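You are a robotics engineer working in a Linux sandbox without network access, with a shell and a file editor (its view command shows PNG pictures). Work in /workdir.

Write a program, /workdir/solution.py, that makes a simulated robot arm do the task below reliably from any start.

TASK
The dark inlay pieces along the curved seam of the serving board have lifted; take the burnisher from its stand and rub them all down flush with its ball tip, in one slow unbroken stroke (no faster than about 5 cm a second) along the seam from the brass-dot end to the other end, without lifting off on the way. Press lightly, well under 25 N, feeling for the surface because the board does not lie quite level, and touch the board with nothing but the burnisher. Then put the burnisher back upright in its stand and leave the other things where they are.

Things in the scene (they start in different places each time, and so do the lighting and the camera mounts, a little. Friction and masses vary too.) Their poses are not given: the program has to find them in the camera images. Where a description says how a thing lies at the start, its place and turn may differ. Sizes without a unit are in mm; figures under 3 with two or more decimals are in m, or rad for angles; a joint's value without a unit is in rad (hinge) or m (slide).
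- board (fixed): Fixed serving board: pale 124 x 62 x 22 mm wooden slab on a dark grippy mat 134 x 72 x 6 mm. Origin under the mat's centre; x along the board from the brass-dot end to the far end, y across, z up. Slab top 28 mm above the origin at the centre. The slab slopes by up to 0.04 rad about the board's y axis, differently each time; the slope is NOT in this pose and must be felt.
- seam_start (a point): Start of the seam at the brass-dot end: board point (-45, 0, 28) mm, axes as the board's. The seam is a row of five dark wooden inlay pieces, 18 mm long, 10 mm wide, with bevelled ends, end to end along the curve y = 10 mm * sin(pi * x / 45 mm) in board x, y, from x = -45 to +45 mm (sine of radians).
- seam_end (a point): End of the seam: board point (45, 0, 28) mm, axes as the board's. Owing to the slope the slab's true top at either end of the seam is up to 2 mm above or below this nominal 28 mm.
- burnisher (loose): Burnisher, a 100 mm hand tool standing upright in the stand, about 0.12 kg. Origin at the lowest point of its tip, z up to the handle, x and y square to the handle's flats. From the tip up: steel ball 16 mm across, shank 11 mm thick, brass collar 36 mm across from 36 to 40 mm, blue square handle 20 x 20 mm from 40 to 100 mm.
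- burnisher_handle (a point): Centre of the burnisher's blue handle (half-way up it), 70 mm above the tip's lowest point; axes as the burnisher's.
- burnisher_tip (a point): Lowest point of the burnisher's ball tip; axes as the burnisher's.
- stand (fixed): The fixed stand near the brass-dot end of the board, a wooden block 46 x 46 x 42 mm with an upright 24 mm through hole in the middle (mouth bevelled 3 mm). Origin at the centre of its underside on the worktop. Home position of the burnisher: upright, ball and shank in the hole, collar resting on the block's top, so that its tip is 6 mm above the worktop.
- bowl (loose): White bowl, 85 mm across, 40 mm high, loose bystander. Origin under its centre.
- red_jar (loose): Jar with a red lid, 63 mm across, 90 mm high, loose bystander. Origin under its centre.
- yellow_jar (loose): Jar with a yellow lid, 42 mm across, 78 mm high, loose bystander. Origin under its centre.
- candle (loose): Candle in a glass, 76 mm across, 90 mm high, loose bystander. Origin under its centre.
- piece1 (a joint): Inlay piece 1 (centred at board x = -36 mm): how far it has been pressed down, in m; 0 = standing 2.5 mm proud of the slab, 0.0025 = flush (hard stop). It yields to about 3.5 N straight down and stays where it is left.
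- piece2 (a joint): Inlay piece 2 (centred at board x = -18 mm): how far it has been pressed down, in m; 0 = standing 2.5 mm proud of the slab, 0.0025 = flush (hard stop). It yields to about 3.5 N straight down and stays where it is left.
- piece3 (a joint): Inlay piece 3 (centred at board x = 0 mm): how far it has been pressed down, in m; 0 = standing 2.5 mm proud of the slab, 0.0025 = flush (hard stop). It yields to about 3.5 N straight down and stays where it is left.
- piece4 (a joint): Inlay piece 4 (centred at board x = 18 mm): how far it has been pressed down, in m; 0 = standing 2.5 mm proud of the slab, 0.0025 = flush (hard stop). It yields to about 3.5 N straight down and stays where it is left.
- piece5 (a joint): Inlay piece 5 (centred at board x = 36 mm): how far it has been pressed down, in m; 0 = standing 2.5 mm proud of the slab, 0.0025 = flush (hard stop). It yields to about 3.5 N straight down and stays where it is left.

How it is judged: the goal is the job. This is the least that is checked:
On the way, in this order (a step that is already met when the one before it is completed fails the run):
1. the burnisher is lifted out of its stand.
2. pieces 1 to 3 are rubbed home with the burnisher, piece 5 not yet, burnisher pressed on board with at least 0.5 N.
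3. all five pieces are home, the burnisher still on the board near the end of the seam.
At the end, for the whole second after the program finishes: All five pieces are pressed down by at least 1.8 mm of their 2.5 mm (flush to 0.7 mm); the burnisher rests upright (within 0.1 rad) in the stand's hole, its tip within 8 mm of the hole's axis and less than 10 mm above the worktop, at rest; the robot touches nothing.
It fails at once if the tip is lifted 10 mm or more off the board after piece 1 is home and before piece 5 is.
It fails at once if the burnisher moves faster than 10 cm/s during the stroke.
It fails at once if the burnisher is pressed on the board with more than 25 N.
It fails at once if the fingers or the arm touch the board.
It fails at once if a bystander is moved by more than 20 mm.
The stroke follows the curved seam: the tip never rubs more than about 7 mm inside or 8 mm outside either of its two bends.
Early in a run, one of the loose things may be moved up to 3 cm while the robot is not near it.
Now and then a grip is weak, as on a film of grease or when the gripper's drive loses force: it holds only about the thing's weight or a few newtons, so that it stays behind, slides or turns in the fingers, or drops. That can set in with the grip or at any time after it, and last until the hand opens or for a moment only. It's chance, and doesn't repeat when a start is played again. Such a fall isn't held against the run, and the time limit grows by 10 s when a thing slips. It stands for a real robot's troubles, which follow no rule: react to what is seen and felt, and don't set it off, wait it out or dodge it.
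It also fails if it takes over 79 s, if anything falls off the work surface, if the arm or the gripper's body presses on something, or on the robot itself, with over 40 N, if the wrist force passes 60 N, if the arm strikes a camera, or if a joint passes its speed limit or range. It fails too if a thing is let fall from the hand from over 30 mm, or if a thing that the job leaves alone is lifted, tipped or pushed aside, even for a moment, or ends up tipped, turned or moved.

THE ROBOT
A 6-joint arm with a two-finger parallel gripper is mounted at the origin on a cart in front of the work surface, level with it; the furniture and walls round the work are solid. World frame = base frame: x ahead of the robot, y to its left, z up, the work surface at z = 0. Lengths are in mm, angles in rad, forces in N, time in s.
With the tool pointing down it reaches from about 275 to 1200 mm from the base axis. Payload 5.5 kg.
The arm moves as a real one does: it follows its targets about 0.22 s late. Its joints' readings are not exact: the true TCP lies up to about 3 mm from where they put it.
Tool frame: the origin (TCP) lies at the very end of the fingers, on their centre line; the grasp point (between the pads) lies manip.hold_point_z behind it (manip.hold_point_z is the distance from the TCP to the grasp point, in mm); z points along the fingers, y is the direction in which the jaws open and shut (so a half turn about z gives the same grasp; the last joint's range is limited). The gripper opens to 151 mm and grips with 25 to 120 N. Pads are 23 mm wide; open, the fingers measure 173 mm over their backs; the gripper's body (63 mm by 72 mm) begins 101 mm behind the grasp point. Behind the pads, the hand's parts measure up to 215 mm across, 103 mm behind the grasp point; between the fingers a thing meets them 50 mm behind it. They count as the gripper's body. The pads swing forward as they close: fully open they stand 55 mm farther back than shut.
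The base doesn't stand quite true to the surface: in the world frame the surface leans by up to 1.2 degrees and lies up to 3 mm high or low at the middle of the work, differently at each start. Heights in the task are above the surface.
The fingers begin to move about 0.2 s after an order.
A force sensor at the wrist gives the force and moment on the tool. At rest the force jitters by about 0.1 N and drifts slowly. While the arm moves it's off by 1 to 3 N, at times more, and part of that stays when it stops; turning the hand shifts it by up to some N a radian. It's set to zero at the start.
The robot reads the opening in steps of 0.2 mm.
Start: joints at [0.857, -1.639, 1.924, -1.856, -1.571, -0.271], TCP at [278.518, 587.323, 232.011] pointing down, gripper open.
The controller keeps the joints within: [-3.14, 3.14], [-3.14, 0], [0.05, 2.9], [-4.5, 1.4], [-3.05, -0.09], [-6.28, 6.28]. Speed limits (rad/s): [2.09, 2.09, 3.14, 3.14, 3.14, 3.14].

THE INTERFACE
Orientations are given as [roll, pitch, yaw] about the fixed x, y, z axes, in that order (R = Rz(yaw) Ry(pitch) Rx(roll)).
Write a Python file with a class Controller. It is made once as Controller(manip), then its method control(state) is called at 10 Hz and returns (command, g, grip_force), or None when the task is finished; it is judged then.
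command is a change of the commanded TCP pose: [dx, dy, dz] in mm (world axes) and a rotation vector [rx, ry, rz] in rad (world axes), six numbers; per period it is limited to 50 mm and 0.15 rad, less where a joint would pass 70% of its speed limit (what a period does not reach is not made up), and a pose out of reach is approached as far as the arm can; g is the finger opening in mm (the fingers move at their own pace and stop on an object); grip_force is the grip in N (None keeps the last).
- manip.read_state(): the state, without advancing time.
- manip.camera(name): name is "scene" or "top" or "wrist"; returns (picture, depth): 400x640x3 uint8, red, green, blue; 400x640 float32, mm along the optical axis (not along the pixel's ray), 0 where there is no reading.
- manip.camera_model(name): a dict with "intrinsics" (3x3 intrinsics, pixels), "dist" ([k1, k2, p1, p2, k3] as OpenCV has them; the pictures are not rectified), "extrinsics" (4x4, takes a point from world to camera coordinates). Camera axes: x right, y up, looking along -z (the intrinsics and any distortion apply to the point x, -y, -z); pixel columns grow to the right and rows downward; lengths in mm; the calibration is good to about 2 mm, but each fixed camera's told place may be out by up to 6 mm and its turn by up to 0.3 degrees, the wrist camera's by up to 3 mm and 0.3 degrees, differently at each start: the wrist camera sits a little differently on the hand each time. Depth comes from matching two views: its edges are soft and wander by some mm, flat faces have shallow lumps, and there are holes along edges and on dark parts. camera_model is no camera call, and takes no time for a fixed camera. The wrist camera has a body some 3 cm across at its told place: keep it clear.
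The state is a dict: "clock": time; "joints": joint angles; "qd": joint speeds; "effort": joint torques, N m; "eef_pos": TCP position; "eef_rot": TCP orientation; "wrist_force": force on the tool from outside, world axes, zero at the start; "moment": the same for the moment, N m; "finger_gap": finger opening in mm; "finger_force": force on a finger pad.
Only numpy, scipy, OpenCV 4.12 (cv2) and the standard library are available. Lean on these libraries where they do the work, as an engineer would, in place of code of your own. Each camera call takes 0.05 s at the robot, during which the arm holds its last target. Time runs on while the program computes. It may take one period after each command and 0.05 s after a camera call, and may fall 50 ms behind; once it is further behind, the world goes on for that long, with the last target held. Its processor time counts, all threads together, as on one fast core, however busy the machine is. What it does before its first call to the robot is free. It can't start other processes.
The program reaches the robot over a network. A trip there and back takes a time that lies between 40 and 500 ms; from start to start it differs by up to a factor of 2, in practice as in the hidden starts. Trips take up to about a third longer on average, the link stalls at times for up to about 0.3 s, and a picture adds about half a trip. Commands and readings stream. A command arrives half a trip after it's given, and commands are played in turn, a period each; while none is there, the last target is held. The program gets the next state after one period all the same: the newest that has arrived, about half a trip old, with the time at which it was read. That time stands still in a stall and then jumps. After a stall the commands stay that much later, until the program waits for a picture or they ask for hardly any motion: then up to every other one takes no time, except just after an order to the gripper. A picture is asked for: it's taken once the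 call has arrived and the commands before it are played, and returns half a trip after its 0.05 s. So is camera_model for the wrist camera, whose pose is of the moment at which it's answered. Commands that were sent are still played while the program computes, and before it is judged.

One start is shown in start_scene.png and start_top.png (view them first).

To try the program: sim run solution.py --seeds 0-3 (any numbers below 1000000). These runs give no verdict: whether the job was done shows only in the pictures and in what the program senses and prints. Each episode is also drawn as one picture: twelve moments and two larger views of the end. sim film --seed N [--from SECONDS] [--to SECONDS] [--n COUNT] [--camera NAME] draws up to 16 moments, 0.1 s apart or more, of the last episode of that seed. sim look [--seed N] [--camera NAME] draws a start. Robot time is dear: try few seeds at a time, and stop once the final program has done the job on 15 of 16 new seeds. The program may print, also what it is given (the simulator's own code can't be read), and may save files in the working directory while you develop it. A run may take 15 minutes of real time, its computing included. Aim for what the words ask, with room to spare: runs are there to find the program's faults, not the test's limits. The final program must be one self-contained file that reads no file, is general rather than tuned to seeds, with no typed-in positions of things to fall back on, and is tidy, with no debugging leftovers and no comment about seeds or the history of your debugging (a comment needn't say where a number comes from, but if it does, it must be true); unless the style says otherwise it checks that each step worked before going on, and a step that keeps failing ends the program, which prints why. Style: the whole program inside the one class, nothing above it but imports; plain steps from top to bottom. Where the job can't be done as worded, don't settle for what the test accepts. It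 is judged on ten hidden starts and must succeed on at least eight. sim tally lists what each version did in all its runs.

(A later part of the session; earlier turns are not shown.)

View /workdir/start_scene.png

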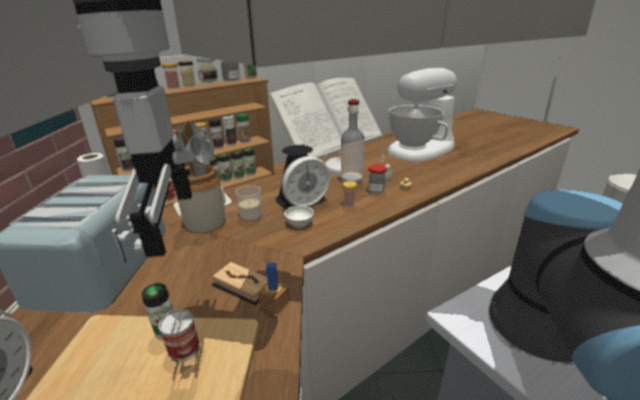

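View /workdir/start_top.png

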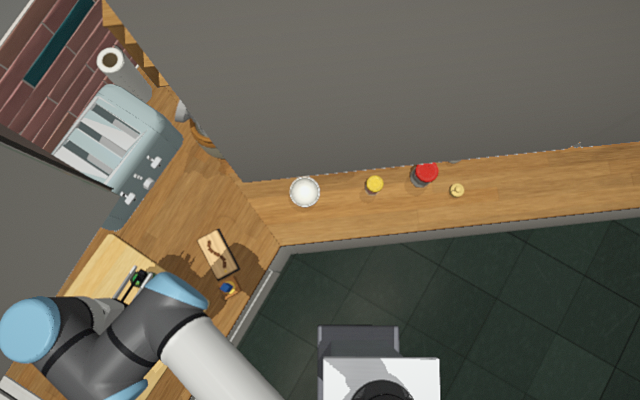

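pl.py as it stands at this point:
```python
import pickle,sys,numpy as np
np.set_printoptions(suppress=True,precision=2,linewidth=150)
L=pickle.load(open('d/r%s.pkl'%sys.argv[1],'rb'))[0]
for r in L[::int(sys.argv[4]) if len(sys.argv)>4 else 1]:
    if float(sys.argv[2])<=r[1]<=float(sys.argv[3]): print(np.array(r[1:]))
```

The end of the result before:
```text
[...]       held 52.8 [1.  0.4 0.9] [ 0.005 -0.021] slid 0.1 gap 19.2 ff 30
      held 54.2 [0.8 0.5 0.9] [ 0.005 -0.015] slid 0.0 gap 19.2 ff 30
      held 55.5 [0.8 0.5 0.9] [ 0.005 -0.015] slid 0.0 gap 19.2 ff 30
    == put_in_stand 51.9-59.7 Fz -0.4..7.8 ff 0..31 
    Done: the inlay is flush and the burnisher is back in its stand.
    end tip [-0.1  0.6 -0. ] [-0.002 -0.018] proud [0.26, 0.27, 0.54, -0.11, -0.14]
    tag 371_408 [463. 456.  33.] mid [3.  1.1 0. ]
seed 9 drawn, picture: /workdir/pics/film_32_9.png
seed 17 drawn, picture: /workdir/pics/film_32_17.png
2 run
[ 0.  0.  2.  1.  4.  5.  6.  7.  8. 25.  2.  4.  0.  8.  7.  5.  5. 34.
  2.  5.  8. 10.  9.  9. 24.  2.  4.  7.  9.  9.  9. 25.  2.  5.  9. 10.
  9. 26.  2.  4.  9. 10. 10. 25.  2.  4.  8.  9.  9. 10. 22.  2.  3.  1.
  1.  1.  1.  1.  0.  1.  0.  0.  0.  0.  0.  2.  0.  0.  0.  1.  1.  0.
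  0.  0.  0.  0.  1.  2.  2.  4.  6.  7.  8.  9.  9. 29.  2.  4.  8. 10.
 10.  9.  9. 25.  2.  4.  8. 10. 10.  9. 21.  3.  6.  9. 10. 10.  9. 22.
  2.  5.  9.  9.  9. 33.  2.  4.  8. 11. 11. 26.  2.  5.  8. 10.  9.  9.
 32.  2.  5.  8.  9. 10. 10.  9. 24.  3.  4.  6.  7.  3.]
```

```bash
cd /workdir; python3 pl.py 371_408 29 34.2 | awk '{print $1,$2,$(NF-3),$(NF-2),$(NF-1),$NF}' | column -c 200; python3 pl.py 424_389 10.6 14 | awk '{print $1,$2,$(NF-3),$(NF-2),$(NF-1),$NF}'| column -c 200; cat solution.py
```

```text
import cv2
import numpy as np
from scipy.optimize import least_squares
from scipy.spatial.transform import Rotation


class Controller:
    """Takes the burnisher, rubs the inlay down in one stroke and puts the burnisher back.

    The job is a generator that yields one command a period. The hand points down, its
    jaws along the board and its fingertips on the burnisher's collar. Over the board it
    tilts back about the ball; positions are those the TCP would have without that tilt.
    Lengths are in mm, forces in N.
    """

    PERIOD = 0.1
    UP = np.array([0.0, 0.0, 1.0])

    # The things.
    TOOL_LENGTH = 100.0
    HANDLE = np.array([20.0, 20.0, 60.0])
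    COLLAR_TOP = 40.0          # above the tip
    COLLAR_RADIUS = 18.0
    BALL_RADIUS = 8.0
    HOME_HEIGHT = 6.0          # tip above the worktop, in the stand
    STAND_HEIGHT = 42.0
    SLAB_HEIGHT = 28.0
    SLAB_SIZE = (62.0, 124.0)
    SEAM_HALF = 45.0
    SEAM_SWING = 10.0
    PIECES = (-36.0, -18.0, 0.0, 18.0, 36.0)

    # The hand.
    PAD_WIDTH = 23.0
    OPEN = 50.0
    LOOSE = 24.0               # clear of the handle, fingertips over the collar
    GRIP = 30.0
    SLIP = 2.0                 # shift of the tool in the hand that counts as a slip

    # The stroke.
    LANDING_X = -52.0          # bare slab just ahead of the first piece
    TILT = 0.2                 # keeps the arm's wrist back from the wall cupboards
    TILT_SWING = 0.45          # how far the tilt's direction may stray from the arm's plane
    PRESS = 9.0
    STIFFNESS = 13.0           # N for each mm commanded into the board
    STROKE_SPEED = 9.0
    WATCH_STEP = 6.0           # travel between looks at the tool

    def __init__(self, manip):
        self.manip = manip
        self.state = None
        self.target = None     # commanded TCP position
        self.yaw = None        # commanded turn of the hand
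        self.tilt = np.zeros(3)  # commanded tilt, as a rotation vector
        self.gap = self.OPEN
        self.zero = np.zeros(3)
        self.cameras = {}      # name: model, pixel rays, pose on the hand or in the world
        self.home = None       # the tip's place in the stand
        self.board = None      # centre of the slab's top
        self.board_axes = None
        self.arm_plane = None  # direction of the arm's plane at the stand
        self.midline = None    # where the wrist camera sees the fingers' centre line
        self.held = None       # the ball's offset from its nominal place in the hand
        self.seated = None     # the same, as seen with the fingertips on the collar
        self.lean = None       # of the tool's axis from the hand's
        self.steps = self.job()

    def control(self, state):
        self.state = state
        try:
            return next(self.steps, None)
        except RuntimeError as reason:
            print(f"Stopped: {reason}")
            return None

    # ------------------------------------------------------------------ the job

    def job(self):
        self.target = np.array(self.state["eef_pos"], float)
        self.yaw = float(self.state["eef_rot"][2])
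        yield from self.find_things()
        yield from self.take_burnisher()
        yield from self.bring_to_board()
        yield from self.rub_seam()
        yield from self.bring_to_stand()
        yield from self.put_in_stand()
        self.check_result()

    def find_things(self):
        """Find the work with a fixed camera, then measure it with the wrist camera."""
        top, slab = self.survey()
        heading = np.arctan2(slab[1] - top[1], slab[0] - top[0])
        yaw = self.nearest_yaw(heading + np.pi / 2, 2 * np.pi, self.yaw)
        yield from self.move(top + 40 * self.UP, 130, yaw)
        self.arm_plane = self.state["joints"][0]
        for _ in range(3):
            view = self.look("wrist")
            tool = self.find_burnisher(view, top)
            if tool is not None:
                self.home = tool[0]
                if self.find_board(view):
                    self.midline = self.find_midline(view)
                    return
            yield from self.move(self.target + 15 * self.UP, 40)
        raise RuntimeError("the wrist camera cannot make out the burnisher and the seam")

    def take_burnisher(self):
        """Grip the handle with the fingertips on the collar and lift it out."""
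        for _ in range(4):
            tip, yaw = self.see_standing()
            yaw = self.nearest_yaw(yaw, np.pi / 2, self.board_yaw())
            under_hand = tip - Rotation.from_euler("z", yaw).apply(self.midline)
            yield from self.move(under_hand + (self.TOOL_LENGTH + 10) * self.UP, 70, yaw, settle=False)
            margin = 6 if self.seated is None else 2 - self.seated[2]
            yield from self.move(under_hand + (self.COLLAR_TOP + margin) * self.UP, 70)
            yield from self.fingers(self.LOOSE)
            yield from self.tare()
            yield from self.feel_down(2.0, 14)
            yield from self.ease_off()
            yield from self.clasp()
            self.see_held()
            if not self.grip_is_firm():
                yield from self.regrip()
            self.seated = self.held
            if self.grip_is_firm():
                yield from self.move(self.over_stand(16) - self.tip, 45, settle=False)
                yield from self.move(self.target, 45, self.board_yaw())
                slid = self.see_held()
                # A short slide that has stopped does no harm.
                if self.grip_is_firm() and (slid < 1 or slid < 6 and self.see_held() < 0.4):
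                    return
            print("The grip did not hold; starting again from the stand.")
            yield from self.put_in_stand()
        raise RuntimeError("the burnisher cannot be lifted out of its stand")

    def bring_to_board(self):
        landing = self.seam(self.LANDING_X) - self.tip
        yield from self.move(np.r_[landing[:2], self.target[2]], 60,
                             tilt=self.stroke_tilt(self.LANDING_X))
        yield from self.set_on_board(self.slipped())

    def set_on_board(self, slipped):
        """Lower the tip onto the slab by feel; after a slip, renew the grip there."""
        height = self.height_over_slab(self.target + self.tip)
        if height > 4:
            yield from self.move(self.target - (height - 3) * self.UP, 35)
            slipped |= self.slipped()
        if not slipped:
            yield from self.tare()
        yield from self.feel_down(5.0, 10 + self.seated[2] - self.held[2], 0.95 if slipped else 0.7)
        slipped |= self.slipped()
        if slipped and self.is_seated():
            yield from self.regrip()

    def rub_seam(self):
        """Follow the seam, regulating the force and watching the tool in the fingers."""
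        x = x_seen = self.LANDING_X
        rise = self.target[2] - self.seam(x)[2]
        gripped = self.held
        clock = self.state["clock"]
        deadline = clock + 35
        while x < self.SEAM_HALF:
            if clock > deadline:
                raise RuntimeError("the tip cannot be kept pressed on the seam")
            if x > x_seen + self.WATCH_STEP or not self.grip_is_firm():
                x_seen = x
                self.see_held()
                moved = np.linalg.norm(self.held - gripped) > self.SLIP
                if (moved or not self.grip_is_firm()) and self.is_seated():
                    yield from self.wait(2)
                    yield from self.regrip()
                    gripped = self.held
            # Advance only on fresh readings, and only while the force is about right.
            elapsed, clock = min(self.state["clock"] - clock, 2 * self.PERIOD), self.state["clock"]
            excess = self.force()[2] - self.PRESS
            rise += 1.2 * elapsed * excess / self.STIFFNESS
            pace = np.clip((5 - abs(excess)) / 2.5, 0, 1)
            x += pace * self.STROKE_SPEED * elapsed / np.linalg.norm(self.seam(x + 1) - self.seam(x))
            goal = self.seam(x) + np.r_[-self.tip[:2], rise]
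            yield self.command(self.target + np.clip(goal - self.target, -1.6, 1.6),
                               np.r_[self.yaw, self.stroke_tilt(x)])
        yield from self.wait(5)

    def bring_to_stand(self):
        """Carry the tool back low over the seam, then up and across to the stand."""
        start = self.seam(self.LANDING_X)
        yield from self.lift_off_board(self.seam(self.SEAM_HALF)[2] + 6)
        for share in self.ease(25):
            x = self.SEAM_HALF + share * (self.LANDING_X - self.SEAM_HALF)
            yield self.command(self.seam(x) + 6 * self.UP - self.tip)
        yield from self.move(start + 6 * self.UP - self.tip, 30)
        if self.see_held() > self.SLIP:
            yield from self.set_on_board(True)
        yield from self.lift_off_board(self.over_stand(8)[2])
        yield from self.move(self.over_stand(8) - self.tip, 60, tilt=np.zeros(3))

    def lift_off_board(self, tip_height):
        if not self.grip_is_firm():
            yield from self.set_on_board(True)
        for attempt in range(4):
            yield from self.move(np.r_[self.target[:2], tip_height - self.tip[2]], 25)
            if self.see_held() < self.SLIP and (self.grip_is_firm() or attempt > 1):
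                return
            yield from self.set_on_board(True)
        raise RuntimeError("the burnisher keeps sliding out of the fingers")

    def put_in_stand(self):
        """Lower the tool until its collar rests on the stand, let go and draw back."""
        self.see_held()
        for above_home in (42, 22, 2):
            # A leaning tool goes in along its own axis, and its collar lands early.
            goal = (self.home - max(22 - above_home, 0) * self.lean - self.tip
                    + (above_home + self.COLLAR_RADIUS * np.linalg.norm(self.lean)) * self.UP)
            if goal[2] < self.target[2]:
                yield from self.move(goal, 30)
                self.see_held()
        if self.target[2] + self.tip[2] > self.home[2] + 1:
            yield from self.tare()
            yield from self.feel_down(2.0, 12)
            yield from self.ease_off()
        yield from self.fingers(self.OPEN)
        yield from self.move(np.r_[self.target[:2], self.home[2] + self.TOOL_LENGTH + 30], 80)

    def check_result(self):
        """See that the burnisher stands and that no piece rises over the wood round it."""
        self.see_standing()
        view = self.look("wrist")
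        points = view["points"][view["valid"]]
        height = self.height_over_slab(points)
        for number, x in enumerate(self.PIECES, 1):
            distance = np.linalg.norm(points - self.seam(x), axis=1)
            around = (distance > 11) & (distance < 17)
            if not np.median(height[distance < 5]) - np.median(height[around]) < 0.7:
                raise RuntimeError(f"inlay piece {number} does not look flush")
        print("Done: the inlay is flush and the burnisher is back in its stand.")

    # ------------------------------------------------------------------- places

    def seam_y(self, x):
        return self.SEAM_SWING * np.sin(np.pi * x / self.SEAM_HALF)

    def seam(self, x):
        return self.board + self.board_axes @ [x, self.seam_y(x), 0.0]

    def height_over_slab(self, points):
        return (points - self.board) @ self.board_axes[:, 2]

    def over_stand(self, clearance):
        return self.home + (self.STAND_HEIGHT - self.HOME_HEIGHT + clearance) * self.UP

    @staticmethod
    def nearest_yaw(yaw, symmetry, wanted):
        return wanted + (yaw - wanted + symmetry / 2) % symmetry - symmetry / 2

    def board_yaw(self):
        """The turn of the hand that puts the jaws along the board."""
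        across = self.board_axes[:, 1]
        return self.nearest_yaw(np.arctan2(across[1], across[0]), 2 * np.pi, self.yaw)

    def stroke_tilt(self, x):
        """Tilt back from the direction of travel, so that the drag does not turn the tool.

        At both ends of the stroke the tilt is along the jaws, where a pad backs the tool.
        """
        share = np.clip(min(x - self.LANDING_X, self.SEAM_HALF - x) / 8, 0, 1)
        travel = self.board_axes @ [1, share * (self.seam_y(x + 0.5) - self.seam_y(x - 0.5)), 0]
        heading = np.clip(np.arctan2(travel[1], travel[0]),
                          self.arm_plane - self.TILT_SWING, self.arm_plane + self.TILT_SWING)
        return self.TILT * np.array([np.sin(heading), -np.cos(heading), 0])

    @property
    def tip(self):
        """From the target to the lowest point of the held ball."""
        return self.hand_pose()[1].apply(self.held) - self.COLLAR_TOP * self.UP

    # ------------------------------------------------------------------- moving

    def hand_pose(self):
        """The commanded position and rotation of the real, tilted hand."""
        rotation = Rotation.from_rotvec(self.tilt) * Rotation.from_euler("z", self.yaw)
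        from_ball = (self.COLLAR_TOP - self.BALL_RADIUS) * self.UP
        return self.target - from_ball + rotation.apply(from_ball), rotation

    def position(self):
        """The measured counterpart of the target."""
        pointing = Rotation.from_euler("xyz", self.state["eef_rot"]).apply(self.UP)
        return self.state["eef_pos"] + (self.COLLAR_TOP - self.BALL_RADIUS) * (pointing + self.UP)

    def command(self, position, angles=None):
        old_place, old_rotation = self.hand_pose()
        self.target = np.array(position, float)
        if angles is not None:
            self.yaw, self.tilt = angles[0], angles[1:]
        place, rotation = self.hand_pose()
        change = np.r_[place - old_place, (rotation * old_rotation.inv()).as_rotvec()]
        return change, self.gap, self.GRIP

    def wait(self, periods):
        for _ in range(periods):
            yield self.command(self.target)

    @staticmethod
    def ease(periods):
        return (1 - np.cos(np.linspace(0, np.pi, periods + 1)[1:])) / 2

    def move(self, goal, speed, yaw=None, tilt=None, settle=True):
        """Move in a straight line at a mean speed; give up at an obstacle."""
        start, angles = self.target, np.r_[self.yaw, self.tilt]
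        turn = np.r_[self.yaw if yaw is None else yaw, self.tilt if tilt is None else tilt] - angles
        duration = max(np.linalg.norm(goal - start) / speed, *abs(turn) / [0.6, 0.2, 0.2, 0.2], 0.2)
        shares = self.ease(int(np.ceil(duration / self.PERIOD)))
        for share in np.r_[shares, np.ones(25)]:
            yield self.command(start + share * (goal - start), angles + share * turn)
            if np.linalg.norm(self.force()) > 25:
                yield self.command(self.position())
                raise RuntimeError("the hand or the burnisher ran into something")
            if share == 1 and (not settle or np.linalg.norm(self.position() - goal) < 0.7):
                return
        raise RuntimeError("the arm does not reach its target")

    def fingers(self, gap):
        """Order an opening and wait until the fingers have reached it."""
        self.gap = gap
        for _ in range(30):
            yield from self.wait(1)
            if abs(self.state["finger_gap"] - gap) < 1:
                return
        raise RuntimeError("the fingers do not reach their opening")

    def clasp(self):
        """Shut the fingers gradually, so that they do not knock on the collar."""
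        for self.gap in np.arange(self.gap - 1.5, 16, -1.5):
            yield from self.wait(1)
        self.gap = 0.0
        ordered = self.state["clock"]
        while self.state["clock"] < ordered + 0.55:
            yield from self.wait(1)

    def regrip(self):
        """Part the jaws and shut them; the fingertips on the collar keep the tool standing."""
        if self.force()[2] > 4:
            yield from self.ease_off()
        for _ in range(3):
            print("The grip is weak; gripping anew.")
            for self.gap in np.arange(self.HANDLE[1], self.LOOSE + 3, 2.5):
                yield from self.wait(1)
            yield from self.fingers(self.LOOSE + 3)
            yield from self.clasp()
            self.see_held()
            if self.grip_is_firm():
                return
        raise RuntimeError("the fingers cannot get a firm grip")

    def is_seated(self):
        return abs(self.held[2] - self.seated[2]) < 1.5 and np.linalg.norm(self.lean) < 0.15

    def grip_is_firm(self):
        return (abs(self.state["finger_gap"] - self.HANDLE[1]) < 3
                and self.state["finger_force"] > self.GRIP / 2)

    def force(self):
        return self.state["wrist_force"] - self.zero

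    def tare(self):
        readings = []
        for _ in range(3):
            yield from self.wait(1)
            readings.append(self.state["wrist_force"])
        self.zero = np.mean(readings, axis=0)

    def feel_down(self, force, reach, lead=1.0):
        """Sink along the fingers until something pushes back.

        The target never leads the measured height by more than `lead`,
        which bounds the force however late the readings come.
        """
        floor = self.target[2] - reach
        deadline = self.state["clock"] + 3 + reach
        while self.force()[2] < force:
            if self.target[2] < floor or self.state["clock"] > deadline:
                raise RuntimeError("no surface was felt where one was seen")
            step = min(0.4 * lead, self.target[2] - self.position()[2] + lead)
            yield self.command(self.target - self.hand_pose()[1].apply(step * self.UP))

    def ease_off(self):
        """Take the load off a contact without leaving it."""
        yield self.command(np.r_[self.target[:2], self.position()[2] + 0.15])
        yield from self.wait(1)

    # ------------------------------------------------------------------- seeing

    def camera_mount(self, name):
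        """Pose of what the camera is fixed to."""
        mount = np.eye(4)
        if name == "wrist":
            mount[:3, :3] = Rotation.from_euler("xyz", self.state["eef_rot"]).as_matrix()
            mount[:3, 3] = self.state["eef_pos"]
        return mount

    @staticmethod
    def project(points, model):
        """Pixels and depths of world points."""
        seen = (points @ model["extrinsics"][:3, :3].T + model["extrinsics"][:3, 3]) * [1, -1, -1]
        pixels = cv2.projectPoints(seen, np.zeros(3), np.zeros(3), model["intrinsics"], model["dist"])
        return pixels[0][:, 0], seen[:, 2:]

    def look(self, name, around=None):
        """Take a picture, whole or cut out round a point, with each pixel's ray and point."""
        picture, depth = self.manip.camera(name)
        if name not in self.cameras:
            model = self.manip.camera_model(name)
            self.state = self.manip.read_state()
            pixels = np.indices(depth.shape, np.float32)[::-1].reshape(2, -1).T.copy()
            flat = cv2.undistortPoints(pixels[:, None], model["intrinsics"], model["dist"])[:, 0]
            rays = np.c_[flat[:, 0], -flat[:, 1], -np.ones(len(flat))].reshape(*depth.shape, 3)
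            self.cameras[name] = model, rays, np.linalg.inv(model["extrinsics"] @ self.camera_mount(name))
        self.state = self.manip.read_state()
        model, rays, on_mount = self.cameras[name]
        pose = self.camera_mount(name) @ on_mount
        model = dict(model, extrinsics=np.linalg.inv(pose), intrinsics=model["intrinsics"].copy())
        if around is not None:
            left, upper = np.maximum(self.project(around[None], model)[0][0].astype(int) - 80, 0)
            cut = np.s_[upper:upper + 160, left:left + 160]
            picture, depth, rays = picture[cut], depth[cut], rays[cut]
            model["intrinsics"][:2, 2] -= left, upper
        rays = rays @ pose[:3, :3].T
        return {"rgb": cv2.split(picture.astype(np.float32)), "valid": depth > 0,
                "points": pose[:3, 3] + rays * depth[..., None],
                "rays": rays, "origin": pose[:3, 3], "model": model}

    @staticmethod
    def blobs(mask, width, area):
        """The patches of a mask that have at least this width and area, in pixels."""
        mask = cv2.medianBlur(mask.astype(np.uint8), 3)
        mask = cv2.morphologyEx(mask, cv2.MORPH_OPEN, np.ones((width, width)))
        count, labels, stats, _ = cv2.connectedComponentsWithStats(mask, connectivity=4)
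        return [labels == i for i in range(1, count) if stats[i, cv2.CC_STAT_AREA] >= area]

    def survey(self):
        """Rough places of the handle's top and of the slab beside it."""
        for name in ("top", "scene") * 2:
            view = self.look(name)
            red, green, blue = view["rgb"]
            points, valid = view["points"], view["valid"]
            mask = (blue > 1.4 * red + 8) & (blue > 1.15 * green) & (abs(points[..., 2] - 85) < 40)
            for blob in self.blobs(mask & valid, 1, 10):
                centre = np.median(points[blob & valid], axis=0)
                low = points[valid & (abs(points[..., 2]) < 14)]
                worktop = low[np.linalg.norm(low[:, :2] - centre[:2], axis=1) < 150, 2]
                if len(worktop) < 100:
                    continue
                foot = np.r_[centre[:2], np.median(worktop)]
                slab = self.find_slab(view, foot, 3)
                if slab is not None:
                    return (foot + (self.HOME_HEIGHT + self.TOOL_LENGTH) * self.UP,
                            np.median(points[slab & valid], axis=0))
        raise RuntimeError("no blue handle with a board beside it is in sight")

    def find_slab(self, view, foot, width):
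        """Mask of the patch near the stand's foot that has the slab's height and size."""
        offset = view["points"] - foot
        distance = np.hypot(offset[..., 0], offset[..., 1])
        level = (view["valid"] & (abs(offset[..., 2] - self.SLAB_HEIGHT) < 10)
                 & (distance > 36) & (distance < 220))
        best, least = None, 40.0
        for blob in self.blobs(level, width, 150):
            size = cv2.minAreaRect(offset[blob & level][:, :2].astype(np.float32))[1]
            misfit = np.abs(np.sort(size) - self.SLAB_SIZE).sum()
            if misfit < least:
                best, least = blob, misfit
        return best

    def find_board(self, view):
        """Fit the slab's plane to the depth and the seam's curve to the dark pieces."""
        slab = self.find_slab(view, self.home - self.HOME_HEIGHT * self.UP, 9)
        if slab is None:
            return False
        inner = cv2.erode(slab.astype(np.uint8), np.ones((11, 11))) > 0
        red, green, _ = view["rgb"]
        hue = green / (red + 1)  # unlike brightness, much the same in shadow
        dark = inner & (hue < np.mean(np.percentile(hue[inner], [6, 30])))
        bare = inner & view["valid"] & (cv2.dilate(dark.astype(np.uint8), np.ones((9, 9))) == 0)
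        if dark.sum() < 300 or bare.sum() < 500:
            return False

        wood = view["points"][bare]
        middle = np.median(wood, axis=0)
        design = np.c_[wood[:, :2] - middle[:2], np.ones(len(wood))]
        plane = least_squares(lambda p: design @ p - wood[:, 2], [0, 0, middle[2]], loss="soft_l1").x
        middle[2] = plane[2]
        normal = np.r_[-plane[:2], 1] / np.linalg.norm(np.r_[plane[:2], 1])

        rays = view["rays"][dark]
        reach = (middle + 1.5 * self.UP - view["origin"]) @ normal / (rays @ normal)
        inlay = (view["origin"] + rays * reach[:, None])[:, :2]

        def off_seam(pose):
            cos, sin = np.cos(pose[2]), np.sin(pose[2])
            x, y = ((inlay - pose[:2]) @ [[cos, -sin], [sin, cos]]).T
            return (y - self.seam_y(x)) / np.hypot(1, self.seam_y(x + 0.5) - self.seam_y(x - 0.5))

        # The stand is at the brass-dot end, so the board's x points away from it.
        away = inlay.mean(axis=0) - self.home[:2]
        fit = least_squares(off_seam, np.r_[inlay.mean(axis=0), np.arctan2(away[1], away[0])],
                            loss="soft_l1", f_scale=5)
        if np.mean(abs(fit.fun) < 6.5) < 0.9:
            return False
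        along = np.array([np.cos(fit.x[2]), np.sin(fit.x[2])])
        along = np.r_[along, along @ plane[:2]] / np.hypot(1, along @ plane[:2])
        self.board = np.r_[fit.x[:2], middle[2] + (fit.x[:2] - middle[:2]) @ plane[:2]]
        self.board_axes = np.c_[along, np.cross(normal, along), normal]
        return True

    def find_midline(self, view):
        """The camera's mounting error across the fingers, from where it sees their pads."""
        points = (view["points"][view["valid"]] - self.position()) @ self.hand_pose()[1].as_matrix()
        pads = points[np.all(abs(points - [0, 0, 25]) < [20, self.OPEN, 10], axis=1)]
        sides = [pads[pads[:, 1] < 0], pads[pads[:, 1] > 0]]
        if min(map(len, sides)) < 50:
            return np.zeros(3)
        front = np.percentile(pads[:, 0], 85) - self.PAD_WIDTH / 2
        middle = (np.percentile(sides[0][:, 1], 95) + np.percentile(sides[1][:, 1], 5)) / 2
        return np.clip([front, middle, 0], -4, 4)

    def find_handle(self, view, near):
        """Mask of the handle in a wrist picture, or None."""
        red, green, blue = view["rgb"]
        close = view["valid"] & (np.linalg.norm(view["points"] - near, axis=2) < 85)
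        blobs = self.blobs((blue > 1.1 * red + 10) & (blue > green + 6), 3, 200)
        sure = max(blobs, key=lambda blob: np.count_nonzero(blob & close), default=None)
        if sure is None or np.count_nonzero(sure & close) < 100:
            return None
        # The sides, seen above the top, may mirror the wood and look grey instead of blue.
        left, upper, width, height = cv2.boundingRect(sure.astype(np.uint8))
        sides = np.zeros_like(sure)
        sides[:upper + height // 2, left:left + width] = True
        sides &= close & (blue > 0.3 * (red + green + blue)) & (blue > 55) & (red < 150)
        return max(self.blobs(sure | sides, 3, 1), key=lambda blob: np.count_nonzero(blob & sure))

    def find_burnisher(self, view, near):
        """Fit the handle to its outline and its top's depth: (tip, axis, yaw) or None."""
        points, valid, model = view["points"], view["valid"], view["model"]
        blob = self.find_handle(view, near)
        if blob is None:
            return None
        handle = points[(cv2.erode(blob.astype(np.uint8), np.ones((7, 7))) > 0) & valid]
        if len(handle) < 50:
            return None
        top = np.median(handle[handle[:, 2] > np.percentile(handle[:, 2], 85) - 3], axis=0)

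        # Outlines are compared by how far they extend in each direction. The handle's
        # edges are rounded, so its model is the hull of a ball in each corner.
        angles = np.linspace(0, 2 * np.pi, 72, endpoint=False)
        directions = np.array([np.cos(angles), np.sin(angles)])
        extent = (np.argwhere(blob)[:, ::-1] @ directions).max(axis=0) + 0.55
        rounding = 3.6
        signs = np.array([[x, y, z] for z in (1, -1) for x in (1, -1) for y in (1, -1)])
        corners = signs * (self.HANDLE / 2 - rounding) - self.HANDLE / 2 * self.UP

        def misfit(pose):
            turn = Rotation.from_euler("xyz", pose[3:]).as_matrix()
            pixels, depths = self.project(pose[:3] + corners @ turn.T, model)
            radii = rounding * model["intrinsics"][0, 0] / depths
            return np.r_[(pixels @ directions + radii).max(axis=0) - extent,
                         10 * (top - pose[:3]) @ turn[:, 2]]

        fits = [least_squares(misfit, np.r_[top, 0, 0, self.yaw + turn], x_scale="jac", max_nfev=15)
                for turn in (-0.5, 0.0, 0.5)]
        fit = min(fits, key=lambda fit: fit.cost)
        if np.sqrt(np.mean(fit.fun ** 2)) > 2:
            return None
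        axis = Rotation.from_euler("xyz", fit.x[3:]).apply(self.UP)
        ball = fit.x[:3] - (self.TOOL_LENGTH - self.BALL_RADIUS) * axis
        return ball - self.BALL_RADIUS * self.UP, axis, fit.x[5]

    def see_burnisher(self, near):
        for _ in range(3):
            tool = self.find_burnisher(self.look("wrist", near), near)
            if tool is not None:
                return tool
        raise RuntimeError("the burnisher is not where it should be; it may have fallen")

    def see_standing(self):
        """Check that the burnisher stands in its stand; return its tip and its turn."""
        tip, axis, yaw = self.see_burnisher(self.home + self.TOOL_LENGTH * self.UP)
        if np.linalg.norm(tip - self.home) > 10 or np.linalg.norm(axis[:2]) > 0.12:
            raise RuntimeError("the burnisher does not stand upright in its stand")
        return tip, yaw

    def see_held(self):
        """Measure the tip's place in the hand; return how far it slid along the fingers."""
        tip, axis, _ = self.see_burnisher(self.target + 30 * self.UP)
        to_hand = self.hand_pose()[1].inv()
        self.lean = (axis - self.hand_pose()[1].apply(self.UP)) * [1, 1, 0]
        if np.linalg.norm(self.lean) > 0.45:
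            raise RuntimeError("the burnisher has turned too far in the fingers")
        before = self.held
        self.held = to_hand.apply(tip - self.position() + self.COLLAR_TOP * self.UP)
        return 0.0 if before is None else abs(self.held[2] - before[2])

    def slipped(self):
        return self.see_held() > self.SLIP or not self.grip_is_firm()
bash: column: command not found
bash: column: command not found
```

```bash
cd /workdir; python3 - <<'E'
import pickle
for t,a,b in (('371_408',29,34.3),('424_389',10.4,14)):
    print(' '.join('%.1f/%.0f'%(r[-2],r[-1]) for r in pickle.load(open('d/r%s.pkl'%t,'rb'))[0] if a<r[1]<b))
E
```

```text
20.0/2 20.0/1 20.0/1 20.0/1 20.0/1 25.0/0 25.0/0 26.7/0 27.1/0 27.1/0 27.1/0 27.1/0 25.7/1 24.4/0 22.7/1 21.3/1 20.0/10 19.2/30 19.2/30 19.0/31 19.8/9 19.8/8 19.8/8 19.8/8 20.0/1 22.5/0 25.0/0 26.9/0 27.1/0 27.1/0 27.1/0 25.5/1 24.2/1 22.5/1 21.1/0 19.8/9 19.2/30 19.2/30 19.2/28 19.6/16 19.6/16 19.6/16 19.6/16 19.6/16 19.6/16 19.8/16
24.0/1 24.0/1 23.4/1 22.5/1 21.1/1 19.8/9 19.2/31 19.2/31 19.8/7 19.8/6 19.8/6 19.8/6 19.8/6 19.6/18 21.5/0 24.0/0 24.4/0 27.1/0 27.1/0 27.1/0 27.1/0 25.7/0 24.2/0 22.7/1 21.3/2 19.8/7 19.2/31 19.2/31 19.2/31 20.0/4 20.0/3 20.0/3
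```

```bash
cd /workdir; python3 - <<'E'
s=open('solution.py').read()
def rep(a,b):
    global s
    assert s.count(a)==1,a
    s=s.replace(a,b)
def between(a,b,new):
    global s
    s=s[:s.index(a)]+new+s[s.index(b):]
between("            self.seated = self.held\n","            print(\"The grip did not hold",'''            self.seated = self.held
            yield from self.move(self.over_stand(16) - self.tip, 45, settle=False)
            yield from self.move(self.target, 45, self.board_yaw())
            slid = self.see_held()
            # A short slide that has stopped does no harm.
            if self.grip_is_firm() and (slid < 1 or (slid < 6 and self.see_held() < 0.4)):
                return
''')
rep("> self.GRIP / 2","> 0.75 * self.GRIP")
rep('''        for _ in range(3):
            print("The grip is weak''','''        for _ in range(4):
            print("The grip is weak''')
rep("np.median(height[around]) < 0.7","np.median(height[around]) < 0.8")
rep('''        for self.gap in np.arange(self.gap - 1.5, 16, -1.5):
            yield''','''        for gap in np.arange(self.gap - 1.5, 16, -1.5):
            self.gap = gap
            yield''')
rep('''            for self.gap in np.arange(self.HANDLE[1], self.LOOSE + 3, 2.5):
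''','''            for gap in np.arange(self.HANDLE[1], self.LOOSE + 3, 2.5):
                self.gap = gap
''')
rep("        self.zero = np.zeros(3)\n","        self.zero = np.zeros(3)  # wrist force with nothing touched\n")
rep('''            if tool is not None:
                self.home''','''            if tool is not None and np.linalg.norm(tool[1][:2]) < 0.12:
                self.home''')
rep("    def lift_off_board(self, tip_height):\n",'    def lift_off_board(self, tip_height):\n        """Raise the tip; if the tool does not come along, set it down and grip anew."""\n')
open('solution.py','w').write(s)
E
sim run solution.py --seeds 100-107
```

```text
seed 100: ran (53.18 s, 0.15 s of it while the program computed)
  peaks (forces smoothed over 0.04 s; joint_speed as a share of its limit): {'wrist_N': 10.4, 'joint_speed': 0.27}
  printed:
    Done: the inlay is flush and the burnisher is back in its stand.
seed 101: ran (52.36 s, 0.23 s of it while the program computed)
  peaks (forces smoothed over 0.04 s; joint_speed as a share of its limit): {'wrist_N': 11.53, 'joint_speed': 0.33}
  printed:
    Done: the inlay is flush and the burnisher is back in its stand.
seed 102: ran (48.54 s, 0.15 s of it while the program computed)
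  peaks (forces smoothed over 0.04 s; joint_speed as a share of its limit): {'wrist_N': 11.64, 'joint_speed': 0.33}
  printed:
    Done: the inlay is flush and the burnisher is back in its stand.
seed 103: ran (52.43 s, 0.21 s of it while the program computed)
  peaks (forces smoothed over 0.04 s; joint_speed as a share of its limit): {'wrist_N': 10.9, 'joint_speed': 0.36}
  printed:
    Done: the inlay is flush and the burnisher is back in its stand.
seed 104: ran (49.04 s, 0.2 s of it while the program computed)
  peaks (forces smoothed over 0.04 s; joint_speed as a share of its limit): {'wrist_N': 10.97, 'joint_speed': 0.3}
  printed:
    Done: the inlay is flush and the burnisher is back in its stand.
seed 105: ran (50.89 s, 0.2 s of it while the program computed)
  peaks (forces smoothed over 0.04 s; joint_speed as a share of its limit): {'wrist_N': 11.52, 'joint_speed': 0.37}
  printed:
    Done: the inlay is flush and the burnisher is back in its stand.
seed 106: ran (49.73 s, 0.21 s of it while the program computed)
  peaks (forces smoothed over 0.04 s; joint_speed as a share of its limit): {'wrist_N': 11.5, 'joint_speed': 0.35}
  printed:
    Done: the inlay is flush and the burnisher is back in its stand.
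seed 107: ran (49.08 s, 0.21 s of it while the program computed)
  peaks (forces smoothed over 0.04 s; joint_speed as a share of its limit): {'wrist_N': 11.7, 'joint_speed': 0.37}
  printed:
    Done: the inlay is flush and the burnisher is back in its stand.
seed 100 drawn, picture: /workdir/pics/film_40_100.png
seed 101 drawn, picture: /workdir/pics/film_40_101.png
seed 102 drawn, picture: /workdir/pics/film_40_102.png
seed 103 drawn, picture: /workdir/pics/film_40_103.png
seed 104 drawn, picture: /workdir/pics/film_40_104.png
seed 105 drawn, picture: /workdir/pics/film_40_105.png
seed 106 drawn, picture: /workdir/pics/film_40_106.png
seed 107 drawn, picture: /workdir/pics/film_40_107.png
8 run
```

```bash
cd /workdir; sim run solution.py --seeds 108-115 | grep -v drawn; python3 - <<'E'
import cv2,glob,numpy as np,os
t=[]
for s in range(100,116):
    im=cv2.imread(max(glob.glob(f'pics/film_*_{s}.png'),key=os.path.getmtime))[800:950,250:500]
    im=cv2.resize(im,None,fx=1.8,fy=1.8,interpolation=cv2.INTER_CUBIC);cv2.putText(im,str(s),(5,20),0,.7,(255,255,255),2);t.append(im)
cv2.imwrite('a.png',np.vstack([np.hstack(t[i:i+4]) for i in range(0,16,4)]))
E
```

View /workdir/a.png

```text
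seed 108: ran (52.47 s, 0.23 s of it while the program computed)
  peaks (forces smoothed over 0.04 s; joint_speed as a share of its limit): {'wrist_N': 11.85, 'joint_speed': 0.28}
  printed:
    The grip is weak; gripping anew.
    Done: the inlay is flush and the burnisher is back in its stand.
seed 109: ran (52.59 s, 0.16 s of it while the program computed)
  peaks (forces smoothed over 0.04 s; joint_speed as a share of its limit): {'wrist_N': 10.84, 'joint_speed': 0.34}
  printed:
    Done: the inlay is flush and the burnisher is back in its stand.
seed 110: ran (52.4 s, 0.22 s of it while the program computed)
  peaks (forces smoothed over 0.04 s; joint_speed as a share of its limit): {'wrist_N': 11.7, 'joint_speed': 0.36}
  printed:
    The grip is weak; gripping anew.
    Done: the inlay is flush and the burnisher is back in its stand.
seed 111: ran (53.99 s, 0.17 s of it while the program computed)
  peaks (forces smoothed over 0.04 s; joint_speed as a share of its limit): {'wrist_N': 10.88, 'joint_speed': 0.35}
  printed:
    Done: the inlay is flush and the burnisher is back in its stand.
seed 112: ran (53.88 s, 0.13 s of it while the program computed)
  peaks (forces smoothed over 0.04 s; joint_speed as a share of its limit): {'wrist_N': 11.42, 'joint_speed': 0.28}
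  printed:
    The grip is weak; gripping anew.
    Done: the inlay is flush and the burnisher is back in its stand.
seed 113: ran (52.4 s, 0.25 s of it while the program computed)
  peaks (forces smoothed over 0.04 s; joint_speed as a share of its limit): {'wrist_N': 11.16, 'joint_speed': 0.37}
  printed:
    The grip is weak; gripping anew.
    Done: the inlay is flush and the burnisher is back in its stand.
seed 114: ran (53.2 s, 0.16 s of it while the program computed)
  peaks (forces smoothed over 0.04 s; joint_speed as a share of its limit): {'wrist_N': 10.98, 'joint_speed': 0.37}
  printed:
    Done: the inlay is flush and the burnisher is back in its stand.
seed 115: ran (49.21 s, 0.13 s of it while the program computed)
  peaks (forces smoothed over 0.04 s; joint_speed as a share of its limit): {'wrist_N': 12.23, 'joint_speed': 0.38}
  printed:
    Done: the inlay is flush and the burnisher is back in its stand.
8 run
```

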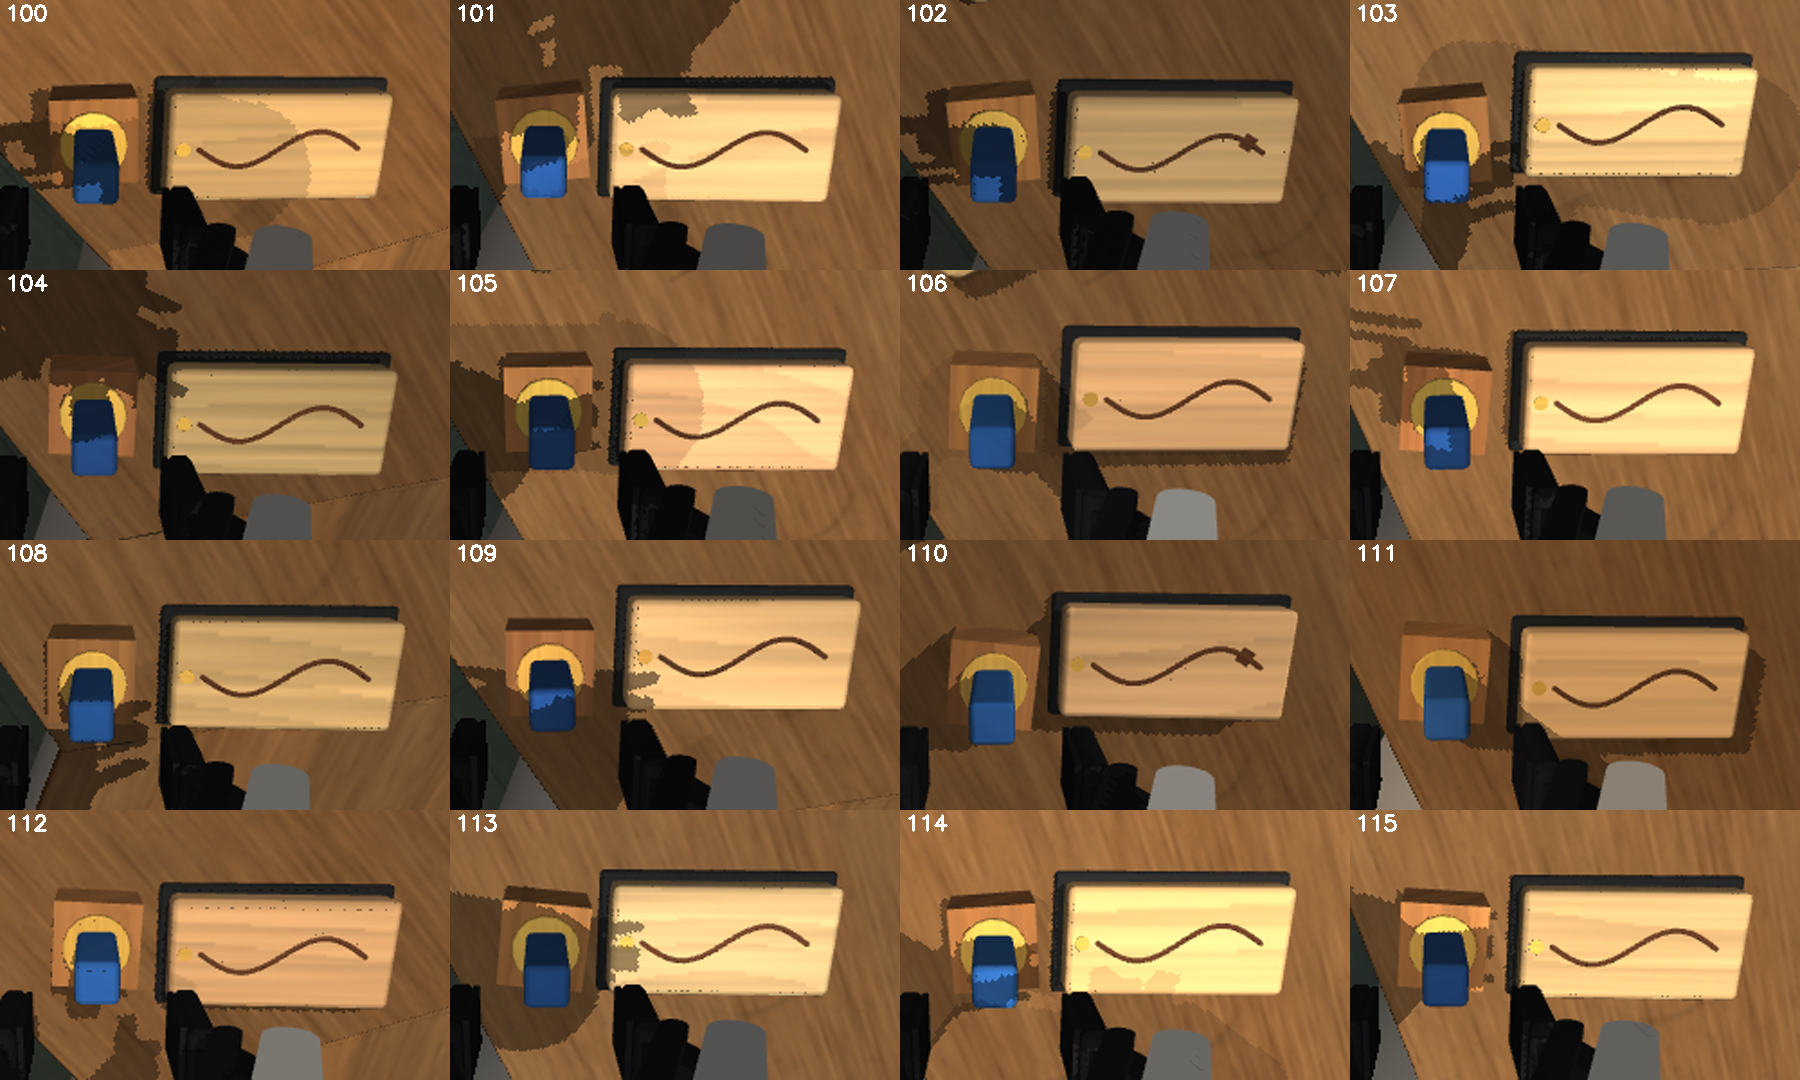

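```bash
cd /workdir; cat > inj2.py <<'E'
    def check_result(s):
        super().check_result()
        v=s.look('wrist');R,G,B=v['rgb'];cv2.imwrite('e%d.png'%s.home[0],cv2.resize(cv2.merge([B,G,R])[140:215,350:490].astype(np.uint8),None,fx=7,fy=7,interpolation=cv2.INTER_CUBIC))
        L=np.array([r[1:] for r in s.log if r[0]=='rub_seam']);q=(L[:,4:7]+s.tip-s.board)@s.board_axes
        h=L[:,6]+L[:,9]/36;A=np.c_[L[:,4:6],np.ones(len(L))];k=q[:,0]<25
        np.set_printoptions(suppress=True,linewidth=200)
        print('slope',s.board_axes[2].round(3));print(q[::4,0].round(0));print((h-A@np.linalg.lstsq(A[k],h[k])[0])[::4].round(2));print(L[::4,9].round(1))
E
(cat solution.py; echo "SAVE=0;VERB=0"; cat wrap.py inj2.py) > dev.py; rm -f e*.png; sim run dev.py --seeds 102,110; python3 -c "
import cv2,glob,numpy as np;cv2.imwrite('a.png',np.vstack([cv2.imread(f) for f in glob.glob('e*.png')]))"
```

View /workdir/a.png

```text
seed 102: ran (51.44 s, 0.15 s of it while the program computed)
  peaks (forces smoothed over 0.04 s; joint_speed as a share of its limit): {'wrist_N': 11.95, 'joint_speed': 0.33}
  printed:
    == find_things 0.0-2.6 Fz -0.5..0.6 ff 0..0 
    The grip is weak; gripping anew.
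    == take_burnisher 2.6-13.9 Fz -1.8..8.8 ff 0..32 
    == bring_to_board 13.9-20.1 Fz -1.8..4.9 ff 31..32 
    == rub_seam 20.1-34.9 Fz 5.4..12.2 ff 32..33 lead 0.50..0.74
    == bring_to_stand 34.9-41.9 Fz -0.5..9.0 ff 31..32 
    == put_in_stand 41.9-49.5 Fz -0.4..9.9 ff 0..33 
    Done: the inlay is flush and the burnisher is back in its stand.
    slope [-0.012  0.009  1.   ]
    [-51. -51. -50. -46. -43. -39. -36. -32. -27. -25. -20. -15. -12.  -8.  -6.  -2.   1.   5.   7.  11.  17.  19.  24.  26.  31.  36.  38.  42.  45.]
    [ 0.16  0.12  0.03 -0.06 -0.04 -0.06 -0.1  -0.2  -0.17 -0.13 -0.01  0.08  0.03  0.16  0.16  0.17  0.16  0.12  0.08  0.07 -0.03 -0.1  -0.3  -0.37 -0.45 -0.51 -0.55 -0.65 -0.61]
    [ 7.3  5.4  7.4  9.3 10.1  8.7  8.8  8.  11.4 11.4 10.3 10.2  9.2 12.2 10.9  8.7  8.5  8.2  9.8  9.8  7.4  7.2  6.4  8.5  7.   7.2  7.6  7.8  8.6]
    tag 336_421 [434. 458.  24.] mid [1.7 1.  0. ]
seed 110: ran (50.49 s, 0.13 s of it while the program computed)
  peaks (forces smoothed over 0.04 s; joint_speed as a share of its limit): {'wrist_N': 11.91, 'joint_speed': 0.36}
  printed:
    == find_things 0.0-3.0 Fz -0.5..1.6 ff 0..0 
    == take_burnisher 3.0-14.3 Fz -2.0..8.3 ff 0..32 
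    == bring_to_board 14.3-20.1 Fz -1.6..4.6 ff 31..32 
    == rub_seam 20.1-34.4 Fz 5.9..12.2 ff 32..33 lead 0.31..0.68
    == bring_to_stand 34.4-41.3 Fz -1.1..9.4 ff 30..32 
    == put_in_stand 41.3-48.6 Fz -0.5..8.6 ff 0..31 
    Done: the inlay is flush and the burnisher is back in its stand.
    slope [ 0.035 -0.004  0.999]
    [-51. -51. -49. -45. -42. -38. -35. -31. -26. -23. -19. -14. -11.  -6.  -4.  -0.   2.   6.   8.  13.  16.  20.  25.  28.  32.  35.  39.  42.  45.]
    [ 0.14  0.13 -0.02 -0.   -0.04 -0.06 -0.09 -0.19 -0.1  -0.05  0.05  0.06  0.01  0.11  0.1   0.1   0.09 -0.02  0.06  0.02  0.01 -0.1  -0.27 -0.33 -0.44 -0.47 -0.55 -0.6  -0.56]
    [ 7.7  7.   7.5 10.   8.7  8.4  8.6  8.5 10.9 10.5 10.1  9.2  9.1 10.7  9.2  8.5  8.6  7.9 10.8  9.   8.5  8.   8.5  8.1  6.4  6.8  7.5  8.3  9. ]
    tag 374_432 [455. 491.  27.] mid [-0.5  0.6  0. ]
seed 102 drawn, picture: /workdir/pics/film_50_102.png
seed 110 drawn, picture: /workdir/pics/film_50_110.png
2 run
```

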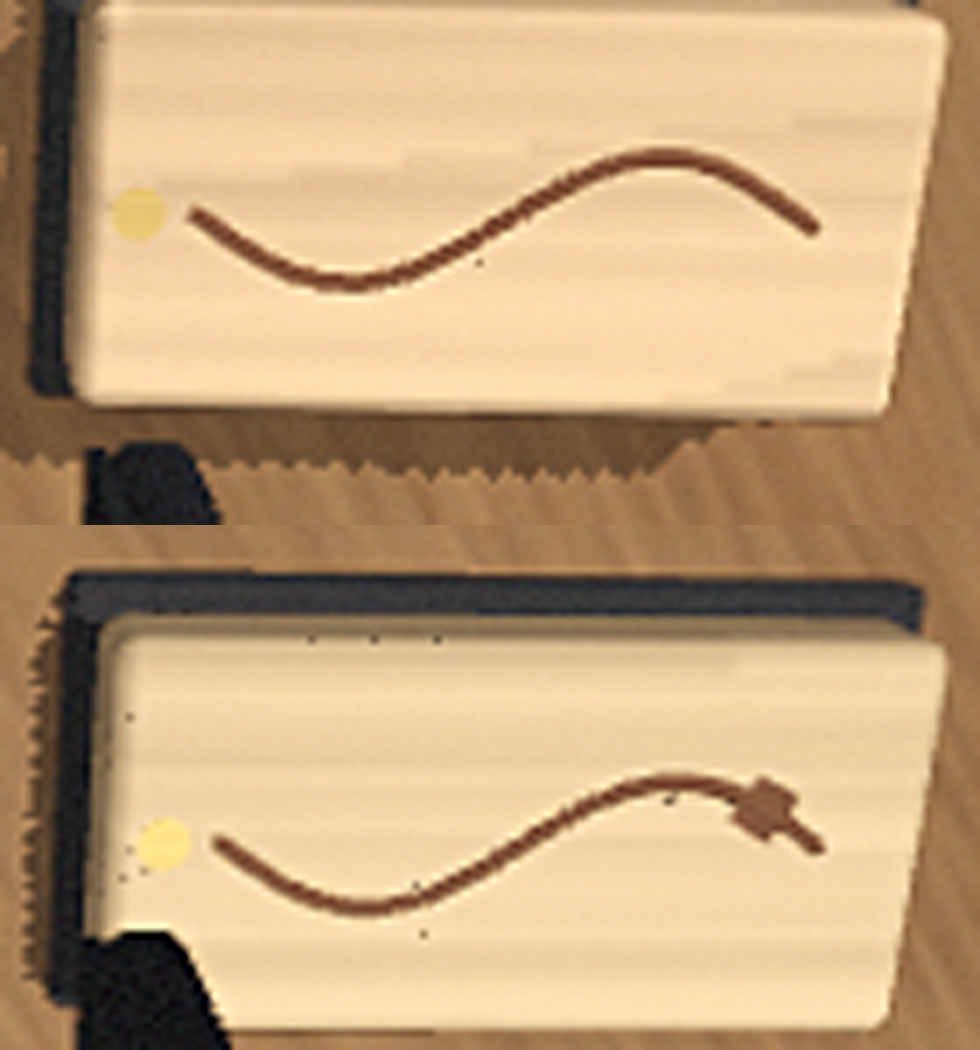

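```bash
cd /workdir; sim tally; rm -rf d dev.py inj*.py wrap.py probe*.py t?.py u.py pl.py a.png e*.png __pycache__; ls; grep -n -i "seed\|pickle\|open(" solution.py
```

```text
versions 1-8: 15 runs
version 9, dev.py: 1 runs, on seeds 9; peak wrist force 0 N, highest fall 0 mm, largest shift of a thing to be left alone 0 mm
version 10, dev.py: 1 runs, on seeds 10; peak wrist force 11 N, highest fall 0 mm, largest shift of a thing to be left alone 0 mm
version 11, dev.py: 1 runs, on seeds 8; peak wrist force 10 N, highest fall 0 mm, largest shift of a thing to be left alone 0 mm
version 12, dev.py: 1 runs, on seeds 9; peak wrist force 0 N, highest fall 0 mm, largest shift of a thing to be left alone 0 mm
version 13, dev.py: 1 runs, on seeds 10; peak wrist force 12 N, highest fall 0 mm, largest shift of a thing to be left alone 0 mm
version 14, dev.py: 1 runs, on seeds 9; peak wrist force 0 N, highest fall 0 mm, largest shift of a thing to be left alone 0 mm
version 15, dev.py: 1 runs, on seeds 9; peak wrist force 14 N, highest fall 0 mm, largest shift of a thing to be left alone 0 mm
version 16, dev.py: 6 runs, on seeds 11-16; peak wrist force 12 N, highest fall 0 mm, largest shift of a thing to be left alone 0 mm
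version 17, dev.py: 2 runs, on seeds 9,17; peak wrist force 1 N, highest fall 0 mm, largest shift of a thing to be left alone 0 mm
version 18, dev.py: 2 runs, on seeds 9,17; peak wrist force 11 N, highest fall 0 mm, largest shift of a thing to be left alone 0 mm
version 19, solution.py as it stands: 16 runs, on seeds 100-115; peak wrist force 12 N, highest fall 0 mm, largest shift of a thing to be left alone 0 mm
version 20, dev.py: 2 runs, on seeds 102,110; peak wrist force 12 N, highest fall 0 mm, largest shift of a thing to be left alone 0 mm
pics
solution.py
start_scene.png
start_top.png
```

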